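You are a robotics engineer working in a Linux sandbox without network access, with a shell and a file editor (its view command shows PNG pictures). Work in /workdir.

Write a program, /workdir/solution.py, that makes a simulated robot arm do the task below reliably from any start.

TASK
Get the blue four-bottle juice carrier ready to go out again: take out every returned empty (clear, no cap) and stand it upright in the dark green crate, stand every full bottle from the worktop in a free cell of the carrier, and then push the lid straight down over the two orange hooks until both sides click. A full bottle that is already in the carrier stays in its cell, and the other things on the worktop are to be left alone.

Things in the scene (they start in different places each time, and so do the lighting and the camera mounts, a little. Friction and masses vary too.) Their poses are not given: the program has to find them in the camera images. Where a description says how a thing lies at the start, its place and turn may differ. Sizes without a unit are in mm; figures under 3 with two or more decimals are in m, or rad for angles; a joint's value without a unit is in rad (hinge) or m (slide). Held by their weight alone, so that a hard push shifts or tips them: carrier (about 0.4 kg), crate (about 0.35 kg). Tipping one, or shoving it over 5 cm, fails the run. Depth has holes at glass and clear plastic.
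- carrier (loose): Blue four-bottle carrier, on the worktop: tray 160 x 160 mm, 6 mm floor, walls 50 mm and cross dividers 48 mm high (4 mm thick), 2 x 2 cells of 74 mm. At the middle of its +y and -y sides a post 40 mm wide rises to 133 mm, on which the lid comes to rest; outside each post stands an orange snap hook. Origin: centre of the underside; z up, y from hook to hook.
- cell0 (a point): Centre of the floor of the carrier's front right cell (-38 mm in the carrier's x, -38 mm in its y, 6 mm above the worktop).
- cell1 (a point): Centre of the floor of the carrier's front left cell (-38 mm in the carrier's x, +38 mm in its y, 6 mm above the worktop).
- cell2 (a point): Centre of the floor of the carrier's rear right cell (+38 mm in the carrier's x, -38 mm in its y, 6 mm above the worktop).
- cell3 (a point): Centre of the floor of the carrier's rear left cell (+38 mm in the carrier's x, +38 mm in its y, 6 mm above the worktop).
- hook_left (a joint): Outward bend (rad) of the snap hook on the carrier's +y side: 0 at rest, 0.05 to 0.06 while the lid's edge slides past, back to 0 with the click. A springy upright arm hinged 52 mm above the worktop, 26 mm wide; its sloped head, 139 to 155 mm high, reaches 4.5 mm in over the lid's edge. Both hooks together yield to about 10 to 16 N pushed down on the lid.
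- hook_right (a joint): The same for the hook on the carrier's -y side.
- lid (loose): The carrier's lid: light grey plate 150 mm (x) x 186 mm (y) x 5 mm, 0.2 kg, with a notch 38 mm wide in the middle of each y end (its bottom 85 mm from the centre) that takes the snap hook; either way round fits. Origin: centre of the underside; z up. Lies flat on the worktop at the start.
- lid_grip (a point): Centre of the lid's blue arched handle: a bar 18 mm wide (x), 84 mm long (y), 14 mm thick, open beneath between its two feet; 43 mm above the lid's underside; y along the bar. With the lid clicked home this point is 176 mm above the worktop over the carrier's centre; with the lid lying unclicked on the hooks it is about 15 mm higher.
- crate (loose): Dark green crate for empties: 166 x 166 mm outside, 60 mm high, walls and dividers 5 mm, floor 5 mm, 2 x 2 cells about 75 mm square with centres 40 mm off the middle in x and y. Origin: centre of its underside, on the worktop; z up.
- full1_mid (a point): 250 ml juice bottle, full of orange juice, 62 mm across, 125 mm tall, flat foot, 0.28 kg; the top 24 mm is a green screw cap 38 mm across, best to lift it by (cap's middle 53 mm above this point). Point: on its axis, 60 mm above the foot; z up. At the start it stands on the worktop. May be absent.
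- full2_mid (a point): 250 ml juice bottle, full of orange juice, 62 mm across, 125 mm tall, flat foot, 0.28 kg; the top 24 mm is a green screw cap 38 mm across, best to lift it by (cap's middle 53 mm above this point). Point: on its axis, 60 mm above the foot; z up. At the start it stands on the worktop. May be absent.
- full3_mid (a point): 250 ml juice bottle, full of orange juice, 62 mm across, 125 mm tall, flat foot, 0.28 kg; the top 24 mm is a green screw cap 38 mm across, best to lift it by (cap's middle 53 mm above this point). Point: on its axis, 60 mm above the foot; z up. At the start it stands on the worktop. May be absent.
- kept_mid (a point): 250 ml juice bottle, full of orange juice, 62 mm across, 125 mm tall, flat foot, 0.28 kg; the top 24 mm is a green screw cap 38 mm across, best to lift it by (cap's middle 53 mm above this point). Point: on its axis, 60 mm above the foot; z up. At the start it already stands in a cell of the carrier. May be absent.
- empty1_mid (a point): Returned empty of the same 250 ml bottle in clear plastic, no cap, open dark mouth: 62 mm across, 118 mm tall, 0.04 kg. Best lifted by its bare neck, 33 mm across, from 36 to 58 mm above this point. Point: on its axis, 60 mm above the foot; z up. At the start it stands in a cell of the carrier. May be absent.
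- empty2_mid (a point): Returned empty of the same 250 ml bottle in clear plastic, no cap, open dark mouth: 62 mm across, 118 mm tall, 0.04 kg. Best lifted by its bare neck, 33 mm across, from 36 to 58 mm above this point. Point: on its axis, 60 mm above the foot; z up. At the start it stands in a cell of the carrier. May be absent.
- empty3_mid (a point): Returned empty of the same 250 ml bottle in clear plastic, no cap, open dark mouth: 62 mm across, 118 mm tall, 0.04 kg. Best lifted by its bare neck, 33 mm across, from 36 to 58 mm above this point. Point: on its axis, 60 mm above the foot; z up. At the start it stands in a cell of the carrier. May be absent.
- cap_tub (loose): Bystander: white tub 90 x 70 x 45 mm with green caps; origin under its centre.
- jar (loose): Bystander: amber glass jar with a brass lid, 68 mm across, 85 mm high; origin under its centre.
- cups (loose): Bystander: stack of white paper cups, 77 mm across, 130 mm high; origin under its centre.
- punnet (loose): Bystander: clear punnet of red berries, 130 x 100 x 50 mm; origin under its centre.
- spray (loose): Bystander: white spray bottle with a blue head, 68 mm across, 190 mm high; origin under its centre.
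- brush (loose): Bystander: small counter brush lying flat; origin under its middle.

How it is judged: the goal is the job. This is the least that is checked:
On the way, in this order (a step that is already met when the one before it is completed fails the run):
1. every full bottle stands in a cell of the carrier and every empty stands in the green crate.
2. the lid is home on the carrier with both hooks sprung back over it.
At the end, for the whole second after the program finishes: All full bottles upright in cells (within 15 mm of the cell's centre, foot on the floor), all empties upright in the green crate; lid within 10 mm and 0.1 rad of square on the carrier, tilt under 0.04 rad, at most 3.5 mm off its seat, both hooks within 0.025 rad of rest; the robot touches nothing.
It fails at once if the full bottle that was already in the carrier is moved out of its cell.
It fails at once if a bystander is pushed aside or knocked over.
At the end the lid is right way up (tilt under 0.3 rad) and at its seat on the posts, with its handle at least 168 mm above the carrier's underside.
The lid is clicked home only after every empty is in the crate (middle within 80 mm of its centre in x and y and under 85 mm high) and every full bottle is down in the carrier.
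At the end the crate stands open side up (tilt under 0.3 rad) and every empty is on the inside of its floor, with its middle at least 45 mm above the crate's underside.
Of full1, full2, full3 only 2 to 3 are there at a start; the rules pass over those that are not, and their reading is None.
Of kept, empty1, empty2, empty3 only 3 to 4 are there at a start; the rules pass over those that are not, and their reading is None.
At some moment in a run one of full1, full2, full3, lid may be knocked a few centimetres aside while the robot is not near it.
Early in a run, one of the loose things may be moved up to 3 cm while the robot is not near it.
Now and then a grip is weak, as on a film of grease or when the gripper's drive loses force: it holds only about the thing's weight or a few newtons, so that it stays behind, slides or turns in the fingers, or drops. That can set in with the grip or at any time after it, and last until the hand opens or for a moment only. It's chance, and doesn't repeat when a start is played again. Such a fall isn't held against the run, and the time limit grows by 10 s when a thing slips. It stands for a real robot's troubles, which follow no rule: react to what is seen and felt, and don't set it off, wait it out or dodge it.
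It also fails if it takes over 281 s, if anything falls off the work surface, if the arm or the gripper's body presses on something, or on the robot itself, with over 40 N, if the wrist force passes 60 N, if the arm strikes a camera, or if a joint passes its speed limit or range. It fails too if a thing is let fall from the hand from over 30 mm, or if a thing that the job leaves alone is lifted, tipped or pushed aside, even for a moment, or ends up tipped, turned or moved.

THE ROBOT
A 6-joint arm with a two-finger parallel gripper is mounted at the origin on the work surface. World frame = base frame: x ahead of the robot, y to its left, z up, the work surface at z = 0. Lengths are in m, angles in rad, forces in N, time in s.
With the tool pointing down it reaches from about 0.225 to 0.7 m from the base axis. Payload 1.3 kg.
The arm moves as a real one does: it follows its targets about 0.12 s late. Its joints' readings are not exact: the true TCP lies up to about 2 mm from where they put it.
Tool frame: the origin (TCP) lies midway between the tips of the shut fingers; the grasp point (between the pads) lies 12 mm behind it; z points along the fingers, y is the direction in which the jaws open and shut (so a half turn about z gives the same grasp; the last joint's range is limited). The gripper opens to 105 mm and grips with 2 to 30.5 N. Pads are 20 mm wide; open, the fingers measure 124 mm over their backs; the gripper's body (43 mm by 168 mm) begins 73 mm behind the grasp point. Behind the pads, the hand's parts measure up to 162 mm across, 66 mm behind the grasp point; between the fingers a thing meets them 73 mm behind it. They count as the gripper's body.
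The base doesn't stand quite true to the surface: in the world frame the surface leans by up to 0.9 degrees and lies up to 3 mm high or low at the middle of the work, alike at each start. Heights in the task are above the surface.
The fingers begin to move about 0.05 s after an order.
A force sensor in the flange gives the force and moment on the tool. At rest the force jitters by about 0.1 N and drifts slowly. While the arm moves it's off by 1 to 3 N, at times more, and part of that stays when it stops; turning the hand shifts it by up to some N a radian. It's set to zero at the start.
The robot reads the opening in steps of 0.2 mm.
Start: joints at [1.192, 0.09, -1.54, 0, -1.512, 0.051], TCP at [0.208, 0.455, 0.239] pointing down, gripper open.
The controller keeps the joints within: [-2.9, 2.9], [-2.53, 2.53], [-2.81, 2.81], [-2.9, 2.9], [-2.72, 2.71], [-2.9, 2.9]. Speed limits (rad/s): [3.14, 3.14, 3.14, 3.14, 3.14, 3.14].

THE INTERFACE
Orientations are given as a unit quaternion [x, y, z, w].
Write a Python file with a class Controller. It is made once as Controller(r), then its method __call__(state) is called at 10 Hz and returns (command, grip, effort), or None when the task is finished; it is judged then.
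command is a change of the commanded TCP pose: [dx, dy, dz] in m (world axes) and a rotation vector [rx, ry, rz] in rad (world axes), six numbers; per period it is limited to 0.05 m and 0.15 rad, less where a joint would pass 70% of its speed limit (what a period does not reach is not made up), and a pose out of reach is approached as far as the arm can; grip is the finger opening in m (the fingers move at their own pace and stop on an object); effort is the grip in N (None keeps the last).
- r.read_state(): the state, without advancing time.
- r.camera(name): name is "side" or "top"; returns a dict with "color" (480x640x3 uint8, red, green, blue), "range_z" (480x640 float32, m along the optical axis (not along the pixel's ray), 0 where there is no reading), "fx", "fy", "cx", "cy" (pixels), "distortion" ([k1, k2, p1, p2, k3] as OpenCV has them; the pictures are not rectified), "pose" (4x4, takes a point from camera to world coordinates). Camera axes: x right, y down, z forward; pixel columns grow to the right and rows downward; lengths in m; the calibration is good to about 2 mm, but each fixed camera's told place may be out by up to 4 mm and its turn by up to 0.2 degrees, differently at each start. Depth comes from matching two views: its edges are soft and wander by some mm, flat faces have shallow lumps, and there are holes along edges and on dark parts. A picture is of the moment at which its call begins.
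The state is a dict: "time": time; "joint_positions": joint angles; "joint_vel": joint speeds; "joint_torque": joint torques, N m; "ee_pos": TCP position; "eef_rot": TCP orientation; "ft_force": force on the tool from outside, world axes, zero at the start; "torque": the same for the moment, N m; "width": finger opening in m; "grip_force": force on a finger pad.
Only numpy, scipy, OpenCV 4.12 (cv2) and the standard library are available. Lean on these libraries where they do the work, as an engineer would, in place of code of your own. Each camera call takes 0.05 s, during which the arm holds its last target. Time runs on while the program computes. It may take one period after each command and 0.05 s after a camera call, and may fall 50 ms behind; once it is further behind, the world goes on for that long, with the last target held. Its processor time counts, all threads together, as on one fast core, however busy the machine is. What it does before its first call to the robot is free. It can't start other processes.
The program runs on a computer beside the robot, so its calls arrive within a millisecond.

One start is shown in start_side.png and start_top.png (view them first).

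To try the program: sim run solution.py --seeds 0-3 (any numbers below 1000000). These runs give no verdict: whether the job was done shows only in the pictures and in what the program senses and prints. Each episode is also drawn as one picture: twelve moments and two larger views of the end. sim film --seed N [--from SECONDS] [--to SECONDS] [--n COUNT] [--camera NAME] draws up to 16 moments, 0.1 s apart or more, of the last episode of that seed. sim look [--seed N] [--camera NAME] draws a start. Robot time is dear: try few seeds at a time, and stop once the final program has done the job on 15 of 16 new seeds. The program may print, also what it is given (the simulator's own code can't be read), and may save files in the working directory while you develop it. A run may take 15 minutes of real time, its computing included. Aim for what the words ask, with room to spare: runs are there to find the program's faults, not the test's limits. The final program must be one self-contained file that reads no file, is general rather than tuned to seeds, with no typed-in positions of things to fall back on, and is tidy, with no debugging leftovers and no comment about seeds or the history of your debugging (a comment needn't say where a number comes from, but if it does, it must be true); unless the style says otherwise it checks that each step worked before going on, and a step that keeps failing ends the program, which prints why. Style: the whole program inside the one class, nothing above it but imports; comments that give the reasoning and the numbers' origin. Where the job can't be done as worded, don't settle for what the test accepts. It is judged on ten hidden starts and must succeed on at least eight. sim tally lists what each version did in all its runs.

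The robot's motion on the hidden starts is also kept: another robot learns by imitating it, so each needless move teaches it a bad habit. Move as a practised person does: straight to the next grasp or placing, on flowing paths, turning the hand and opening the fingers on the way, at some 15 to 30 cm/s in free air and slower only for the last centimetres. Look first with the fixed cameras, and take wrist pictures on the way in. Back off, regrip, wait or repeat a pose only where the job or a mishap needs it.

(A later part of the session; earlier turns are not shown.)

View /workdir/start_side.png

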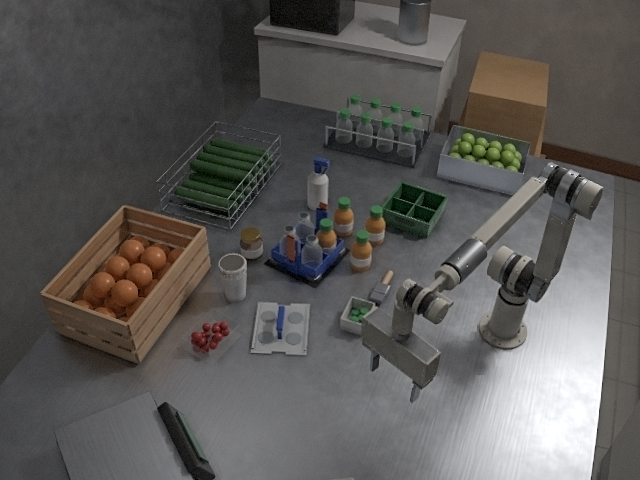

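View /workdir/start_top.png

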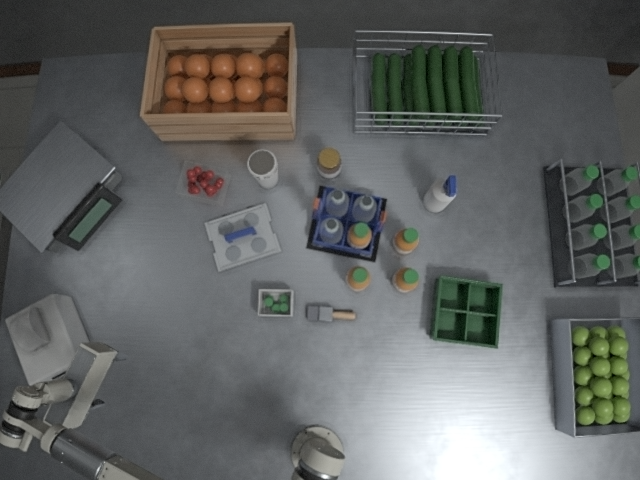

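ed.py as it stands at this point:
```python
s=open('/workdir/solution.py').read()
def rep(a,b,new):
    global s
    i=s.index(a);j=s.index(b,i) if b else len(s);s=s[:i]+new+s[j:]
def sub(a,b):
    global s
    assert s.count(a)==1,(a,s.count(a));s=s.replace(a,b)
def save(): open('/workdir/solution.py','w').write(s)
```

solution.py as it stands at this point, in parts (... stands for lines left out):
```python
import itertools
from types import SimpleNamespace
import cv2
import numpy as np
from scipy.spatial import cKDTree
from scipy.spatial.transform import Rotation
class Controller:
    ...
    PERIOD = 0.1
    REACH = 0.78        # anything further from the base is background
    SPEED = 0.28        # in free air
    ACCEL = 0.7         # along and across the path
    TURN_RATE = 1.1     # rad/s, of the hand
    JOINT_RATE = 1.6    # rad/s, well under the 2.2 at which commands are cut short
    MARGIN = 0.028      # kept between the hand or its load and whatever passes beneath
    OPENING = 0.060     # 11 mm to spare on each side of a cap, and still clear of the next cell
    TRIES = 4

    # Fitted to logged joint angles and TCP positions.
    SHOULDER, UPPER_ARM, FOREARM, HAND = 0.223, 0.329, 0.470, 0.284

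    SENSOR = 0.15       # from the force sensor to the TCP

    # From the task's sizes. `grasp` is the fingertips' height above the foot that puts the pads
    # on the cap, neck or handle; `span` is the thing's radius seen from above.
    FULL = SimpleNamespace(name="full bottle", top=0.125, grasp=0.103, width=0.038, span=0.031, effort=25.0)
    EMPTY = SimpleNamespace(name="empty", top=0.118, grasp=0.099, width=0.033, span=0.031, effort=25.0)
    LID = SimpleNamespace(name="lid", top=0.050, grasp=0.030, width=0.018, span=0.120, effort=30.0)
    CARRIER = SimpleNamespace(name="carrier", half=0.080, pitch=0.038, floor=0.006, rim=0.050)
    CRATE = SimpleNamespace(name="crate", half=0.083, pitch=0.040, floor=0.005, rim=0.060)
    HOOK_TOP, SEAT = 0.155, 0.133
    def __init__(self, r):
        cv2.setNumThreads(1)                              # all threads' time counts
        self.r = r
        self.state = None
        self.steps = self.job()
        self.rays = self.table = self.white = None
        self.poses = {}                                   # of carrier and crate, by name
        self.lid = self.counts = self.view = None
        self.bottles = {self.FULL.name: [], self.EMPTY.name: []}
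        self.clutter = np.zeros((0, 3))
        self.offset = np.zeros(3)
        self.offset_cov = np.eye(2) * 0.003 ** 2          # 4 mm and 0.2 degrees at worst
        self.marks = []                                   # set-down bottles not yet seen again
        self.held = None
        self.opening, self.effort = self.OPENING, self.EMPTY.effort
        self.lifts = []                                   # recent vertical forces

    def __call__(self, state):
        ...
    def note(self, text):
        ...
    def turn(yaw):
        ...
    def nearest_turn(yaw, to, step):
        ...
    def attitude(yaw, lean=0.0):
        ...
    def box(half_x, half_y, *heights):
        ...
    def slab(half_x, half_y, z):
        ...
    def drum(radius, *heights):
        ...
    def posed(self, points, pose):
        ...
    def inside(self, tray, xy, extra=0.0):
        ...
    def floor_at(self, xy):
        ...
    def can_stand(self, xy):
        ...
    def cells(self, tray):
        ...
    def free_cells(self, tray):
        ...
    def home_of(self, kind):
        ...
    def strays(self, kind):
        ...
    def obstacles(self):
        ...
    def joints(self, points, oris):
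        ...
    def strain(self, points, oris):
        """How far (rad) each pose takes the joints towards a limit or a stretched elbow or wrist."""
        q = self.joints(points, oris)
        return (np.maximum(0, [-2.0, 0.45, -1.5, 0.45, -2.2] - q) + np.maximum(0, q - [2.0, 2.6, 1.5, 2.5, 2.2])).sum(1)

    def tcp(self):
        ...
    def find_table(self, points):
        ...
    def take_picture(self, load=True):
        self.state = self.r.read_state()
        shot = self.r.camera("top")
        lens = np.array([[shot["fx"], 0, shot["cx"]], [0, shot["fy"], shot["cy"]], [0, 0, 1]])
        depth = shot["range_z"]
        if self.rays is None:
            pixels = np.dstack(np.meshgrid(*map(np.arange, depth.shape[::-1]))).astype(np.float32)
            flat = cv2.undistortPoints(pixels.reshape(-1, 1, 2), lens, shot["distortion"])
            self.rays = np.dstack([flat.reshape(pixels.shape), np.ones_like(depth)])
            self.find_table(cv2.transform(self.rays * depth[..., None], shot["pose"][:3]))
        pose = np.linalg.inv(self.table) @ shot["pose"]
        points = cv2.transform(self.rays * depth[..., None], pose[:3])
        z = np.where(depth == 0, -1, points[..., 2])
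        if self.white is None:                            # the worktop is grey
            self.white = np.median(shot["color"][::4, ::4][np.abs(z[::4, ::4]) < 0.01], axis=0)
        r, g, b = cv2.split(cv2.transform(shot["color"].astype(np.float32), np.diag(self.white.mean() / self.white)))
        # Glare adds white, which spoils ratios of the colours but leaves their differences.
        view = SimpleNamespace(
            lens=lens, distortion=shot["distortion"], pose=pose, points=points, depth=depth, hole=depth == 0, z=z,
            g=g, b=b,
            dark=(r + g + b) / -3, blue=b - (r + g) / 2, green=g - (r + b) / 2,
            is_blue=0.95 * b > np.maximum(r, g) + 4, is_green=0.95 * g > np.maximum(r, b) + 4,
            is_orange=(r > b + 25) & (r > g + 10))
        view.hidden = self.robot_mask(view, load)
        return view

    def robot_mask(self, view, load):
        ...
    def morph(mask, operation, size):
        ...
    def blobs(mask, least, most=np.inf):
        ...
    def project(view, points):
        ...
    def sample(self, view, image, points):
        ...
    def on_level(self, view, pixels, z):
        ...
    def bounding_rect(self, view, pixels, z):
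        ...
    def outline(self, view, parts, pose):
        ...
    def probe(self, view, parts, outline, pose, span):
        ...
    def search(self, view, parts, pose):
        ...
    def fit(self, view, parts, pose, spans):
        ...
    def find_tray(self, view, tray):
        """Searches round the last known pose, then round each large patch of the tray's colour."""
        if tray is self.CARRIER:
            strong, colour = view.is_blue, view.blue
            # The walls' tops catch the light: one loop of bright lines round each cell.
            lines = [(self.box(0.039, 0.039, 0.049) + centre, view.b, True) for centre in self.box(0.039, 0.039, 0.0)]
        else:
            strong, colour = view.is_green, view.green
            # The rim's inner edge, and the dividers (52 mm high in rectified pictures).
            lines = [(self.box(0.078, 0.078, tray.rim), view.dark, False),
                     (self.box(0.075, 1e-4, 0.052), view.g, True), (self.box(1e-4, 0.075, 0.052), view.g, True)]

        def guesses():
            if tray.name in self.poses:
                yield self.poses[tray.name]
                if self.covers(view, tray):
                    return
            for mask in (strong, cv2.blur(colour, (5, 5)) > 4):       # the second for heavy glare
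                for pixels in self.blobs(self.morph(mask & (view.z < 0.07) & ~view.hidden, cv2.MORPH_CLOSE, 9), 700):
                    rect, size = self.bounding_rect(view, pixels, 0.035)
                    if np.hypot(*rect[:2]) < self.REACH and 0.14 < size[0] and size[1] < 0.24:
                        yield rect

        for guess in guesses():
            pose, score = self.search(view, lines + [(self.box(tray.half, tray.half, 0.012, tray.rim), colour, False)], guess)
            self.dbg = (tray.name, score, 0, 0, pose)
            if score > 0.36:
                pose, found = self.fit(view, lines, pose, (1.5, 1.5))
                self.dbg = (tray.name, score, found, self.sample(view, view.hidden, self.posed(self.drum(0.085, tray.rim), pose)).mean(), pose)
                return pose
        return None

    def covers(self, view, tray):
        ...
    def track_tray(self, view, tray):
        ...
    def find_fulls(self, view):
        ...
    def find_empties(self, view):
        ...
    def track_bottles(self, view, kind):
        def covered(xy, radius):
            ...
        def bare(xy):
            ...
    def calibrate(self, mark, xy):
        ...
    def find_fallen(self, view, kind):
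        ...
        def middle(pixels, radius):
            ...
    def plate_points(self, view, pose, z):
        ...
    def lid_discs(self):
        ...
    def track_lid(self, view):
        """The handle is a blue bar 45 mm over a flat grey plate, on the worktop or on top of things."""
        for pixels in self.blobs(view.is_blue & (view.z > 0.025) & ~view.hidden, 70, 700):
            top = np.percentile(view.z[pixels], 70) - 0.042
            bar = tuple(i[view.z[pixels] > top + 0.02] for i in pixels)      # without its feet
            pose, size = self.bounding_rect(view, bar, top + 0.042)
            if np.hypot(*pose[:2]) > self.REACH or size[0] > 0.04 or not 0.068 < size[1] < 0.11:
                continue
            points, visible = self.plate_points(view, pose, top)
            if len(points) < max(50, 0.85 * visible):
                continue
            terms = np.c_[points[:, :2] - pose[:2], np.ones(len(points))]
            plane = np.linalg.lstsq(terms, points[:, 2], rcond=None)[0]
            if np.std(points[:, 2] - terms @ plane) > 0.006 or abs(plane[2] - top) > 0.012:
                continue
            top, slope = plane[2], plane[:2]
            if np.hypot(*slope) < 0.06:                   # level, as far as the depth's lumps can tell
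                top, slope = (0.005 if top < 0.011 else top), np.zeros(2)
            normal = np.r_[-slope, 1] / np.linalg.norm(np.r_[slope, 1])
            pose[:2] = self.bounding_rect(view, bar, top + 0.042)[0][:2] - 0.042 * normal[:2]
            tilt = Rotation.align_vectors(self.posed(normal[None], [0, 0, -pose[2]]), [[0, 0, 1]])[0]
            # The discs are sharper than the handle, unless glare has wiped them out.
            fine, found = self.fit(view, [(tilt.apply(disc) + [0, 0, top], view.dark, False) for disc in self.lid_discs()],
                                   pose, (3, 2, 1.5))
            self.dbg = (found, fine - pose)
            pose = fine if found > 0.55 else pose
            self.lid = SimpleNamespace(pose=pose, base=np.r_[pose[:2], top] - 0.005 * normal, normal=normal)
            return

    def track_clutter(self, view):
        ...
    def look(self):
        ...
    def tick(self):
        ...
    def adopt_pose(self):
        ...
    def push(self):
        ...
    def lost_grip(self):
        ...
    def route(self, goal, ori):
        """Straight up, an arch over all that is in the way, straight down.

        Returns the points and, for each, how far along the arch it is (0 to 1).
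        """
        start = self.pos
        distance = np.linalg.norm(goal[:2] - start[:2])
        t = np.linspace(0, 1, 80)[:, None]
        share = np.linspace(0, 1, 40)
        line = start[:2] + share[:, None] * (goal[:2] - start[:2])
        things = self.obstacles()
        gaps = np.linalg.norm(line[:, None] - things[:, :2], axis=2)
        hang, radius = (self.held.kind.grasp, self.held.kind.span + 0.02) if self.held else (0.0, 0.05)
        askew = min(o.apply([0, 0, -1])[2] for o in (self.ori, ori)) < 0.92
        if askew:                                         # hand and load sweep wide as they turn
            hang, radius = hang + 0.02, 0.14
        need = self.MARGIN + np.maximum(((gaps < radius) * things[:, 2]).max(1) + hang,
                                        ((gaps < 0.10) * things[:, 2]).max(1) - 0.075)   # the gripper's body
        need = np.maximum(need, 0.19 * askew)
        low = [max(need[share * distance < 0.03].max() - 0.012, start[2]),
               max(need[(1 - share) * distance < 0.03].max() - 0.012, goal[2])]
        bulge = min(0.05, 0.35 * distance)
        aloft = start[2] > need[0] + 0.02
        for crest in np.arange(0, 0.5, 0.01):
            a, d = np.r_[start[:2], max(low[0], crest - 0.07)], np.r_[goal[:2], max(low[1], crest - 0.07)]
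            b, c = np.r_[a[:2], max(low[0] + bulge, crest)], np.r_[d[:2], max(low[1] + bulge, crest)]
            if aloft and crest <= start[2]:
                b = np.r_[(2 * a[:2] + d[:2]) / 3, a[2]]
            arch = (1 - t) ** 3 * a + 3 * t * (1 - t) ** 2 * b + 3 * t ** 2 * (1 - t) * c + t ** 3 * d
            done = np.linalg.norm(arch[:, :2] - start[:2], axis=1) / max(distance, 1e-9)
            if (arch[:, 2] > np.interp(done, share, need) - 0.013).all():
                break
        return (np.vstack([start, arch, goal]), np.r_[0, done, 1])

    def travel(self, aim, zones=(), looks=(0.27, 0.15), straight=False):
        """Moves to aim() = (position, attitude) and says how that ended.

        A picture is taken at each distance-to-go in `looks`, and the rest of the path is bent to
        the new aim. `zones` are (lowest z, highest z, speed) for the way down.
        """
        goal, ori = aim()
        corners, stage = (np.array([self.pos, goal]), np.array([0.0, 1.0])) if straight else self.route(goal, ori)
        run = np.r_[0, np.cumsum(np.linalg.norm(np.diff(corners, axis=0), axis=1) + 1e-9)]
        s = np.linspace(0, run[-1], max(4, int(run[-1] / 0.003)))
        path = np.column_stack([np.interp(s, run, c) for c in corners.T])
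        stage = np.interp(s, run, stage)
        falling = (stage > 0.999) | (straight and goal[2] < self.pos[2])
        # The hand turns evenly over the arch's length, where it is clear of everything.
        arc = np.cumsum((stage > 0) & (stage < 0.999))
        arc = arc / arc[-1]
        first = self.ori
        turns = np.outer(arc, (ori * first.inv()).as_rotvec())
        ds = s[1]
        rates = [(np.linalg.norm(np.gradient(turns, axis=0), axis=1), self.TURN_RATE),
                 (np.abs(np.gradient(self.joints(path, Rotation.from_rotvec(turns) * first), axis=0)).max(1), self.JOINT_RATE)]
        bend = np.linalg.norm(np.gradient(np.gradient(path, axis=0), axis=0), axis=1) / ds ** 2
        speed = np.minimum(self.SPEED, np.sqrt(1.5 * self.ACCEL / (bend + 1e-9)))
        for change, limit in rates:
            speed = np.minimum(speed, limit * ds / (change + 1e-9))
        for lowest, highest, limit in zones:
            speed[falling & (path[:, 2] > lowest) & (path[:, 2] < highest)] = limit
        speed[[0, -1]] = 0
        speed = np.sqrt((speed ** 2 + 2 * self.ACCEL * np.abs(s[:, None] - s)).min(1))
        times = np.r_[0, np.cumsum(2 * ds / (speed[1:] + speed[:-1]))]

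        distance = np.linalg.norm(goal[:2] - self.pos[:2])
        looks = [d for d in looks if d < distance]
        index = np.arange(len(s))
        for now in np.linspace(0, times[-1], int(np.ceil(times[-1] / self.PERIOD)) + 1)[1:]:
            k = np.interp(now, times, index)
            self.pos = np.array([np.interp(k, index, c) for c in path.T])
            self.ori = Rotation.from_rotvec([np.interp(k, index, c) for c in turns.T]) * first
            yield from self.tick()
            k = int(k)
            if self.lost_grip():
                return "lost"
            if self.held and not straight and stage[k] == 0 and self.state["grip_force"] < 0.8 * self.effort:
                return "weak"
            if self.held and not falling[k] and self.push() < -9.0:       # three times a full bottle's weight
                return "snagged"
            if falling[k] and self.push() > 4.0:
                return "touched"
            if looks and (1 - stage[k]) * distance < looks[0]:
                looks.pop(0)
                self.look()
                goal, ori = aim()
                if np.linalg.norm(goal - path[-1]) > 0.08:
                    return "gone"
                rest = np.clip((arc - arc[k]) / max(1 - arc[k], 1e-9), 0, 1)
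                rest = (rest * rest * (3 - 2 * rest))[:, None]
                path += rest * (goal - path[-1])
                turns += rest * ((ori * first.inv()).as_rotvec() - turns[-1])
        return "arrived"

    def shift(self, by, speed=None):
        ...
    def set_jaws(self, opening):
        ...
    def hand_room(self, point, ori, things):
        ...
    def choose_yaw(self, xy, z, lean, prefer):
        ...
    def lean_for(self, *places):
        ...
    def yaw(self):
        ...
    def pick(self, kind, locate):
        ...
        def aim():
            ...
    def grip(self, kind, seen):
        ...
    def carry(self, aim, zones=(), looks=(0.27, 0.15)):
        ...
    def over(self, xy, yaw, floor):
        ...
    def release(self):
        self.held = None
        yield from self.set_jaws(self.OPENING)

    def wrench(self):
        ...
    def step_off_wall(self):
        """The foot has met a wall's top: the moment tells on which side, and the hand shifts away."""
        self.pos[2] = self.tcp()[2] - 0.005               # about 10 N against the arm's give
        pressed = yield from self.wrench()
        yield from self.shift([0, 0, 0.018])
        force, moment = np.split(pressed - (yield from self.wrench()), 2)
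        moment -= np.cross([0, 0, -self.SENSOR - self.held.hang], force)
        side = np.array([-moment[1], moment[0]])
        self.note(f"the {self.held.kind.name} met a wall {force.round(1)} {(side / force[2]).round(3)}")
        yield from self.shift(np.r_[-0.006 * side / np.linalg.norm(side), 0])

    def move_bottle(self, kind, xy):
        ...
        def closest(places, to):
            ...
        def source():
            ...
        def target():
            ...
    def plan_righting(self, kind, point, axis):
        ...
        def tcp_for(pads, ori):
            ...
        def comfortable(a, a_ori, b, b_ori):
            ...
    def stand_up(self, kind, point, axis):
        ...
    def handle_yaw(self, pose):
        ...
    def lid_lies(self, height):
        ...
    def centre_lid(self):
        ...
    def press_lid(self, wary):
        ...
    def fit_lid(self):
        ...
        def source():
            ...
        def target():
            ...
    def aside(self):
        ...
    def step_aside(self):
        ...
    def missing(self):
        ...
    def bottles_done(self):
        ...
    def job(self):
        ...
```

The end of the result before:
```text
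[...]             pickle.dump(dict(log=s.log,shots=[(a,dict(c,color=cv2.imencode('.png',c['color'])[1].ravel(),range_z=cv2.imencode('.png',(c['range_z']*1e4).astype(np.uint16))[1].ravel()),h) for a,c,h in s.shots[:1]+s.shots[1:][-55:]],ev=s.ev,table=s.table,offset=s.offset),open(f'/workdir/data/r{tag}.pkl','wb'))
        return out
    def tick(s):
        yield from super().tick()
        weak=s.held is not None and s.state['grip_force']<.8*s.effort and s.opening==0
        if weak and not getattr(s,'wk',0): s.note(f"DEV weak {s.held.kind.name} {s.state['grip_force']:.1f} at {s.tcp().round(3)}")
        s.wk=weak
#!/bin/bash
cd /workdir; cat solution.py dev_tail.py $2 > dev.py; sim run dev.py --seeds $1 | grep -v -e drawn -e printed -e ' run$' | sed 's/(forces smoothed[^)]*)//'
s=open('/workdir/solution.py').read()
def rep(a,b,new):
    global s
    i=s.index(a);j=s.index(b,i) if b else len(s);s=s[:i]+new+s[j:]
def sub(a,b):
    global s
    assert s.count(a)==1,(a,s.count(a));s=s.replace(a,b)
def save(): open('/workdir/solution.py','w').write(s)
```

```bash
cd /workdir && cp solution.py v_before_clean.py && cat > c1.py <<'E'
from ed import *
sub("""            pose, score = self.search(view, lines + [(self.box(tray.half, tray.half, 0.012, tray.rim), colour, False)], guess)
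            self.dbg = (tray.name, score, 0, 0, pose)
            if score > 0.36:
                pose, found = self.fit(view, lines, pose, (1.5, 1.5))
                self.dbg = (tray.name, score, found, self.sample(view, view.hidden, self.posed(self.drum(0.085, tray.rim), pose)).mean(), pose)
                return pose
""","""            pose, score = self.search(view, lines + [body], guess)
            if score > 0.36:
                return self.fit(view, lines, pose, (1.5, 1.5))[0]
""")
sub("""(self.box(1e-4, 0.075, 0.052), view.g, True)]

""","""(self.box(1e-4, 0.075, 0.052), view.g, True)]
        body = (self.box(tray.half, tray.half, 0.012, tray.rim), colour, False)

""")
sub("""            fine, found = self.fit(view, [(tilt.apply(disc) + [0, 0, top], view.dark, False) for disc in self.lid_discs()],
                                   pose, (3, 2, 1.5))
            self.dbg = (found, fine - pose)
""","""            discs = [(tilt.apply(disc) + [0, 0, top], view.dark, False) for disc in self.lid_discs()]
            fine, found = self.fit(view, discs, pose, (3, 2, 1.5))
""")
import re
s_=__import__('ed')
s_.s=re.sub(r'        self\.note\(f"DEV .*\n','',s_.s)
sub('met a wall {force.round(1)} {(side / force[2]).round(3)}")','met the top of a wall: stepping off it")')
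sub("""    # Fitted to logged joint angles and TCP positions.
    SHOULDER, UPPER_ARM, FOREARM, HAND = 0.223, 0.329, 0.470, 0.284

    SENSOR = 0.15       # from the force sensor to the TCP
""","""    # Fitted to logged joint angles and TCP positions.
    SHOULDER, UPPER_ARM, FOREARM, HAND = 0.223, 0.329, 0.470, 0.284
    SENSOR = 0.15       # from the force sensor to the TCP, estimated from logged forces and moments
""")
sub("""        self.held = None
        self.opening, self.effort = self.OPENING, self.EMPTY.effort
""","""        self.held = None
        self.pos = self.ori = None                        # the TCP's target, in the worktop's frame
        self.sent_pos = self.sent_ori = None              # the sum of the commands, in the world's
        self.opening, self.effort = self.OPENING, self.EMPTY.effort
""")
sub("""            lens=lens, distortion=shot["distortion"], pose=pose, points=points, depth=depth, hole=depth == 0, z=z,
            g=g, b=b,
            dark=""","""            lens=lens, distortion=shot["distortion"], pose=pose, points=points, depth=depth, hole=depth == 0, z=z,
            g=g, b=b, dark=""")
sub("return (np.vstack([start, arch, goal]), np.r_[0, done, 1])","return np.vstack([start, arch, goal]), np.r_[0, done, 1]")
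sub("""        return (np.maximum(0, [-2.0, 0.45, -1.5, 0.45, -2.2] - q) + np.maximum(0, q - [2.0, 2.6, 1.5, 2.5, 2.2])).sum(1)
""","""        return np.abs(q - np.clip(q, [-2.0, 0.45, -1.5, 0.45, -2.2], [2.0, 2.6, 1.5, 2.5, 2.2])).sum(1)
""")
sub("""        rates = [(np.linalg.norm(np.gradient(turns, axis=0), axis=1), self.TURN_RATE),
                 (np.abs(np.gradient(self.joints(path, Rotation.from_rotvec(turns) * first), axis=0)).max(1), self.JOINT_RATE)]
""","""        joints = self.joints(path, Rotation.from_rotvec(turns) * first)
        rates = [(np.linalg.norm(np.gradient(turns, axis=0), axis=1), self.TURN_RATE),
                 (np.abs(np.gradient(joints, axis=0)).max(1), self.JOINT_RATE)]
""")
sub("""        speed[[0, -1]] = 0
""","""        # From rest to rest, and nowhere faster than the acceleration allows from any slower point.
        speed[[0, -1]] = 0
""")
sub("""        \"\"\"Moves to aim() = (position, attitude) and says how that ended.

""","""        \"\"\"Moves to aim() = (position, attitude) and says how that ended.

        That is "arrived", "touched" on the way down, or "gone" if the aim has vanished; with a load
        also "lost", "weak" if the pads' force fades on the way up, or "snagged".
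""")
save()
E
python3 c1.py && grep -n -i -e dbg -e DEV -e seed solution.py; awk 'length>120{print FILENAME":"NR": "length": "$0}' solution.py; python3 -m pyflakes solution.py 2>&1 | head
```

```text
solution.py:310: 121:         columns = (x[:, :, None, None] + y[:, None, :, None] + (yaw + len(steps) / 2)[:, None, None, :]).astype(np.int16)
solution.py:422: 121:                 pose, found = self.fit(view, [(shape + [0, 0, self.floor_at(xy)], channel, False)], [*xy, 0], (2.5, 1.5))
solution.py:472: 121:         juice = self.morph(view.is_orange & (view.g > view.b + 12) & (view.z > 0.02) & (taken == 0), cv2.MORPH_CLOSE, 19)
solution.py:869: 121:         things = things[np.linalg.norm(things - point - along[:, None] * axis, axis=1) > 0.042]   # not the bottle itself
solution.py:870: 121:         things = np.vstack([things * [1, 1, share] for share in (1, 0.75, 0.5, 0.25)])             # nor under their tops
solution.py:889: 122:             if lean > 1.25 or self.hand_room(grasp, ori, things) < gap or not comfortable(self.pos, self.ori, grasp, ori):
```

```bash
cd /workdir && cat > c2.py <<'E'
from ed import *
sub("""        columns = (x[:, :, None, None] + y[:, None, :, None] + (yaw + len(steps) / 2)[:, None, None, :]).astype(np.int16)
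        score = np.mean([row.take(picks, mode="clip") for row, picks in zip(votes, columns)], axis=0)
""","""        columns = x[:, :, None, None] + y[:, None, :, None] + (yaw + len(steps) / 2)[:, None, None, :]
        score = np.mean([row.take(picks, mode="clip") for row, picks in zip(votes, columns.astype(np.int16))], axis=0)
""")
sub("""                pose, found = self.fit(view, [(shape + [0, 0, self.floor_at(xy)], channel, False)], [*xy, 0], (2.5, 1.5))
""","""                mouth = (shape + [0, 0, self.floor_at(xy)], channel, False)
                pose, found = self.fit(view, [mouth], [*xy, 0], (2.5, 1.5))
""")
sub("""        juice = self.morph(view.is_orange & (view.g > view.b + 12) & (view.z > 0.02) & (taken == 0), cv2.MORPH_CLOSE, 19)
        caps = view.is_green & (view.z > 0.02) & (taken == 0) & ~self.inside(self.CRATE, view.points[..., :2], 0.01)
""","""        raised = (view.z > 0.02) & (taken == 0)
        juice = self.morph(view.is_orange & (view.g > view.b + 12) & raised, cv2.MORPH_CLOSE, 19)
        caps = view.is_green & raised & ~self.inside(self.CRATE, view.points[..., :2], 0.01)
""")
sub("""        things = things[np.linalg.norm(things - point - along[:, None] * axis, axis=1) > 0.042]   # not the bottle itself
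        things = np.vstack([things * [1, 1, share] for share in (1, 0.75, 0.5, 0.25)])             # nor under their tops
""","""        # The bottle itself is no obstacle, and the others are taken to be solid beneath their tops.
        things = things[np.linalg.norm(things - point - along[:, None] * axis, axis=1) > 0.042]
        things = np.vstack([things * [1, 1, share] for share in (1, 0.75, 0.5, 0.25)])
""")
sub("""            if lean > 1.25 or self.hand_room(grasp, ori, things) < gap or not comfortable(self.pos, self.ori, grasp, ori):
""","""            cramped = lean > 1.25 or self.hand_room(grasp, ori, things) < gap
            if cramped or not comfortable(self.pos, self.ori, grasp, ori):
""")
save()
E
python3 c2.py; cat inj2.py inj4.py; sim tally | tail -30
```

```text
    dropped=0;dt=0
    def lost_grip(s):
        if s.held and not s.dropped:
            seed=int(s.shots[0][1]['pose'][0,3]*1e6)
            want=(s.FULL,s.EMPTY)[seed%2]
            if s.held.kind is want and np.linalg.norm(s.tcp()[:2]-s.held.seen[:2])>(.05 if want is s.FULL else .17):
                s.dropped=1;s.opening=.045;s.note('DEV drop '+want.name)
        elif s.dropped==1:
            s.dt+=1
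            if s.dt==2: s.opening=0.;s.dropped=2
        return super().lost_grip()
    dropped=0;dt=0
    def lost_grip(s):
        if s.held and not s.dropped:
            seed=int(s.shots[0][1]['pose'][0,3]*1e6)
            want=s.FULL
            if s.held.kind is want and np.linalg.norm(s.tcp()[:2]-s.held.seen[:2])>(.02+.03*(seed%3) if want is s.FULL else .17):
                s.dropped=1;s.opening=.045;s.note('DEV drop '+want.name)
        elif s.dropped==1:
            s.dt+=1
            if s.dt==2: s.opening=0.;s.dropped=2
        return super().lost_grip()
version 1, grab.py: 1 runs, on seeds 0; peak wrist force 0 N, highest fall 0 mm, largest shift of a thing to be left alone 0 mm
version 2, grab.py: 11 runs, on seeds 1-11; peak wrist force 0 N, highest fall 0 mm, largest shift of a thing to be left alone 0 mm
version 3, probe.py: 3 runs, on seeds 0-2; peak wrist force 1 N, highest fall 0 mm, largest shift of a thing to be left alone 0 mm
version 4, dev.py: 2 runs, on seeds 0-1; peak wrist force 25 N, highest fall 0 mm, largest shift of a thing to be left alone 4 mm
version 5, dev.py: 4 runs, on seeds 5-8; peak wrist force 25 N, highest fall 0 mm, largest shift of a thing to be left alone 7 mm
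version 6, dev.py: 6 runs, on seeds 12-17; peak wrist force 26 N, highest fall 37 mm, largest shift of a thing to be left alone 65 mm
version 7, grab.py: 50 runs, on seeds 13-62; peak wrist force 0 N, highest fall 0 mm, largest shift of a thing to be left alone 0 mm
version 8, dev.py: 7 runs, on seeds 13,15,17,25,28-29,38; peak wrist force 26 N, highest fall 0 mm, largest shift of a thing to be left alone 4 mm
version 9, dev.py: 2 runs, on seeds 0-1; peak wrist force 32 N, highest fall 0 mm, largest shift of a thing to be left alone 6 mm
version 10, dev.py: 4 runs, on seeds 2-5; peak wrist force 23 N, highest fall 87 mm, largest shift of a thing to be left alone 3 mm
version 11, dev.py: 6 runs, on seeds 18-23; peak wrist force 5 N, highest fall 124 mm, largest shift of a thing to be left alone 34 mm
version 12, dev.py: 4 runs, on seeds 21-22,26-27; peak wrist force 26 N, highest fall 128 mm, largest shift of a thing to be left alone 287 mm
The program as it stands hasn't run.
```

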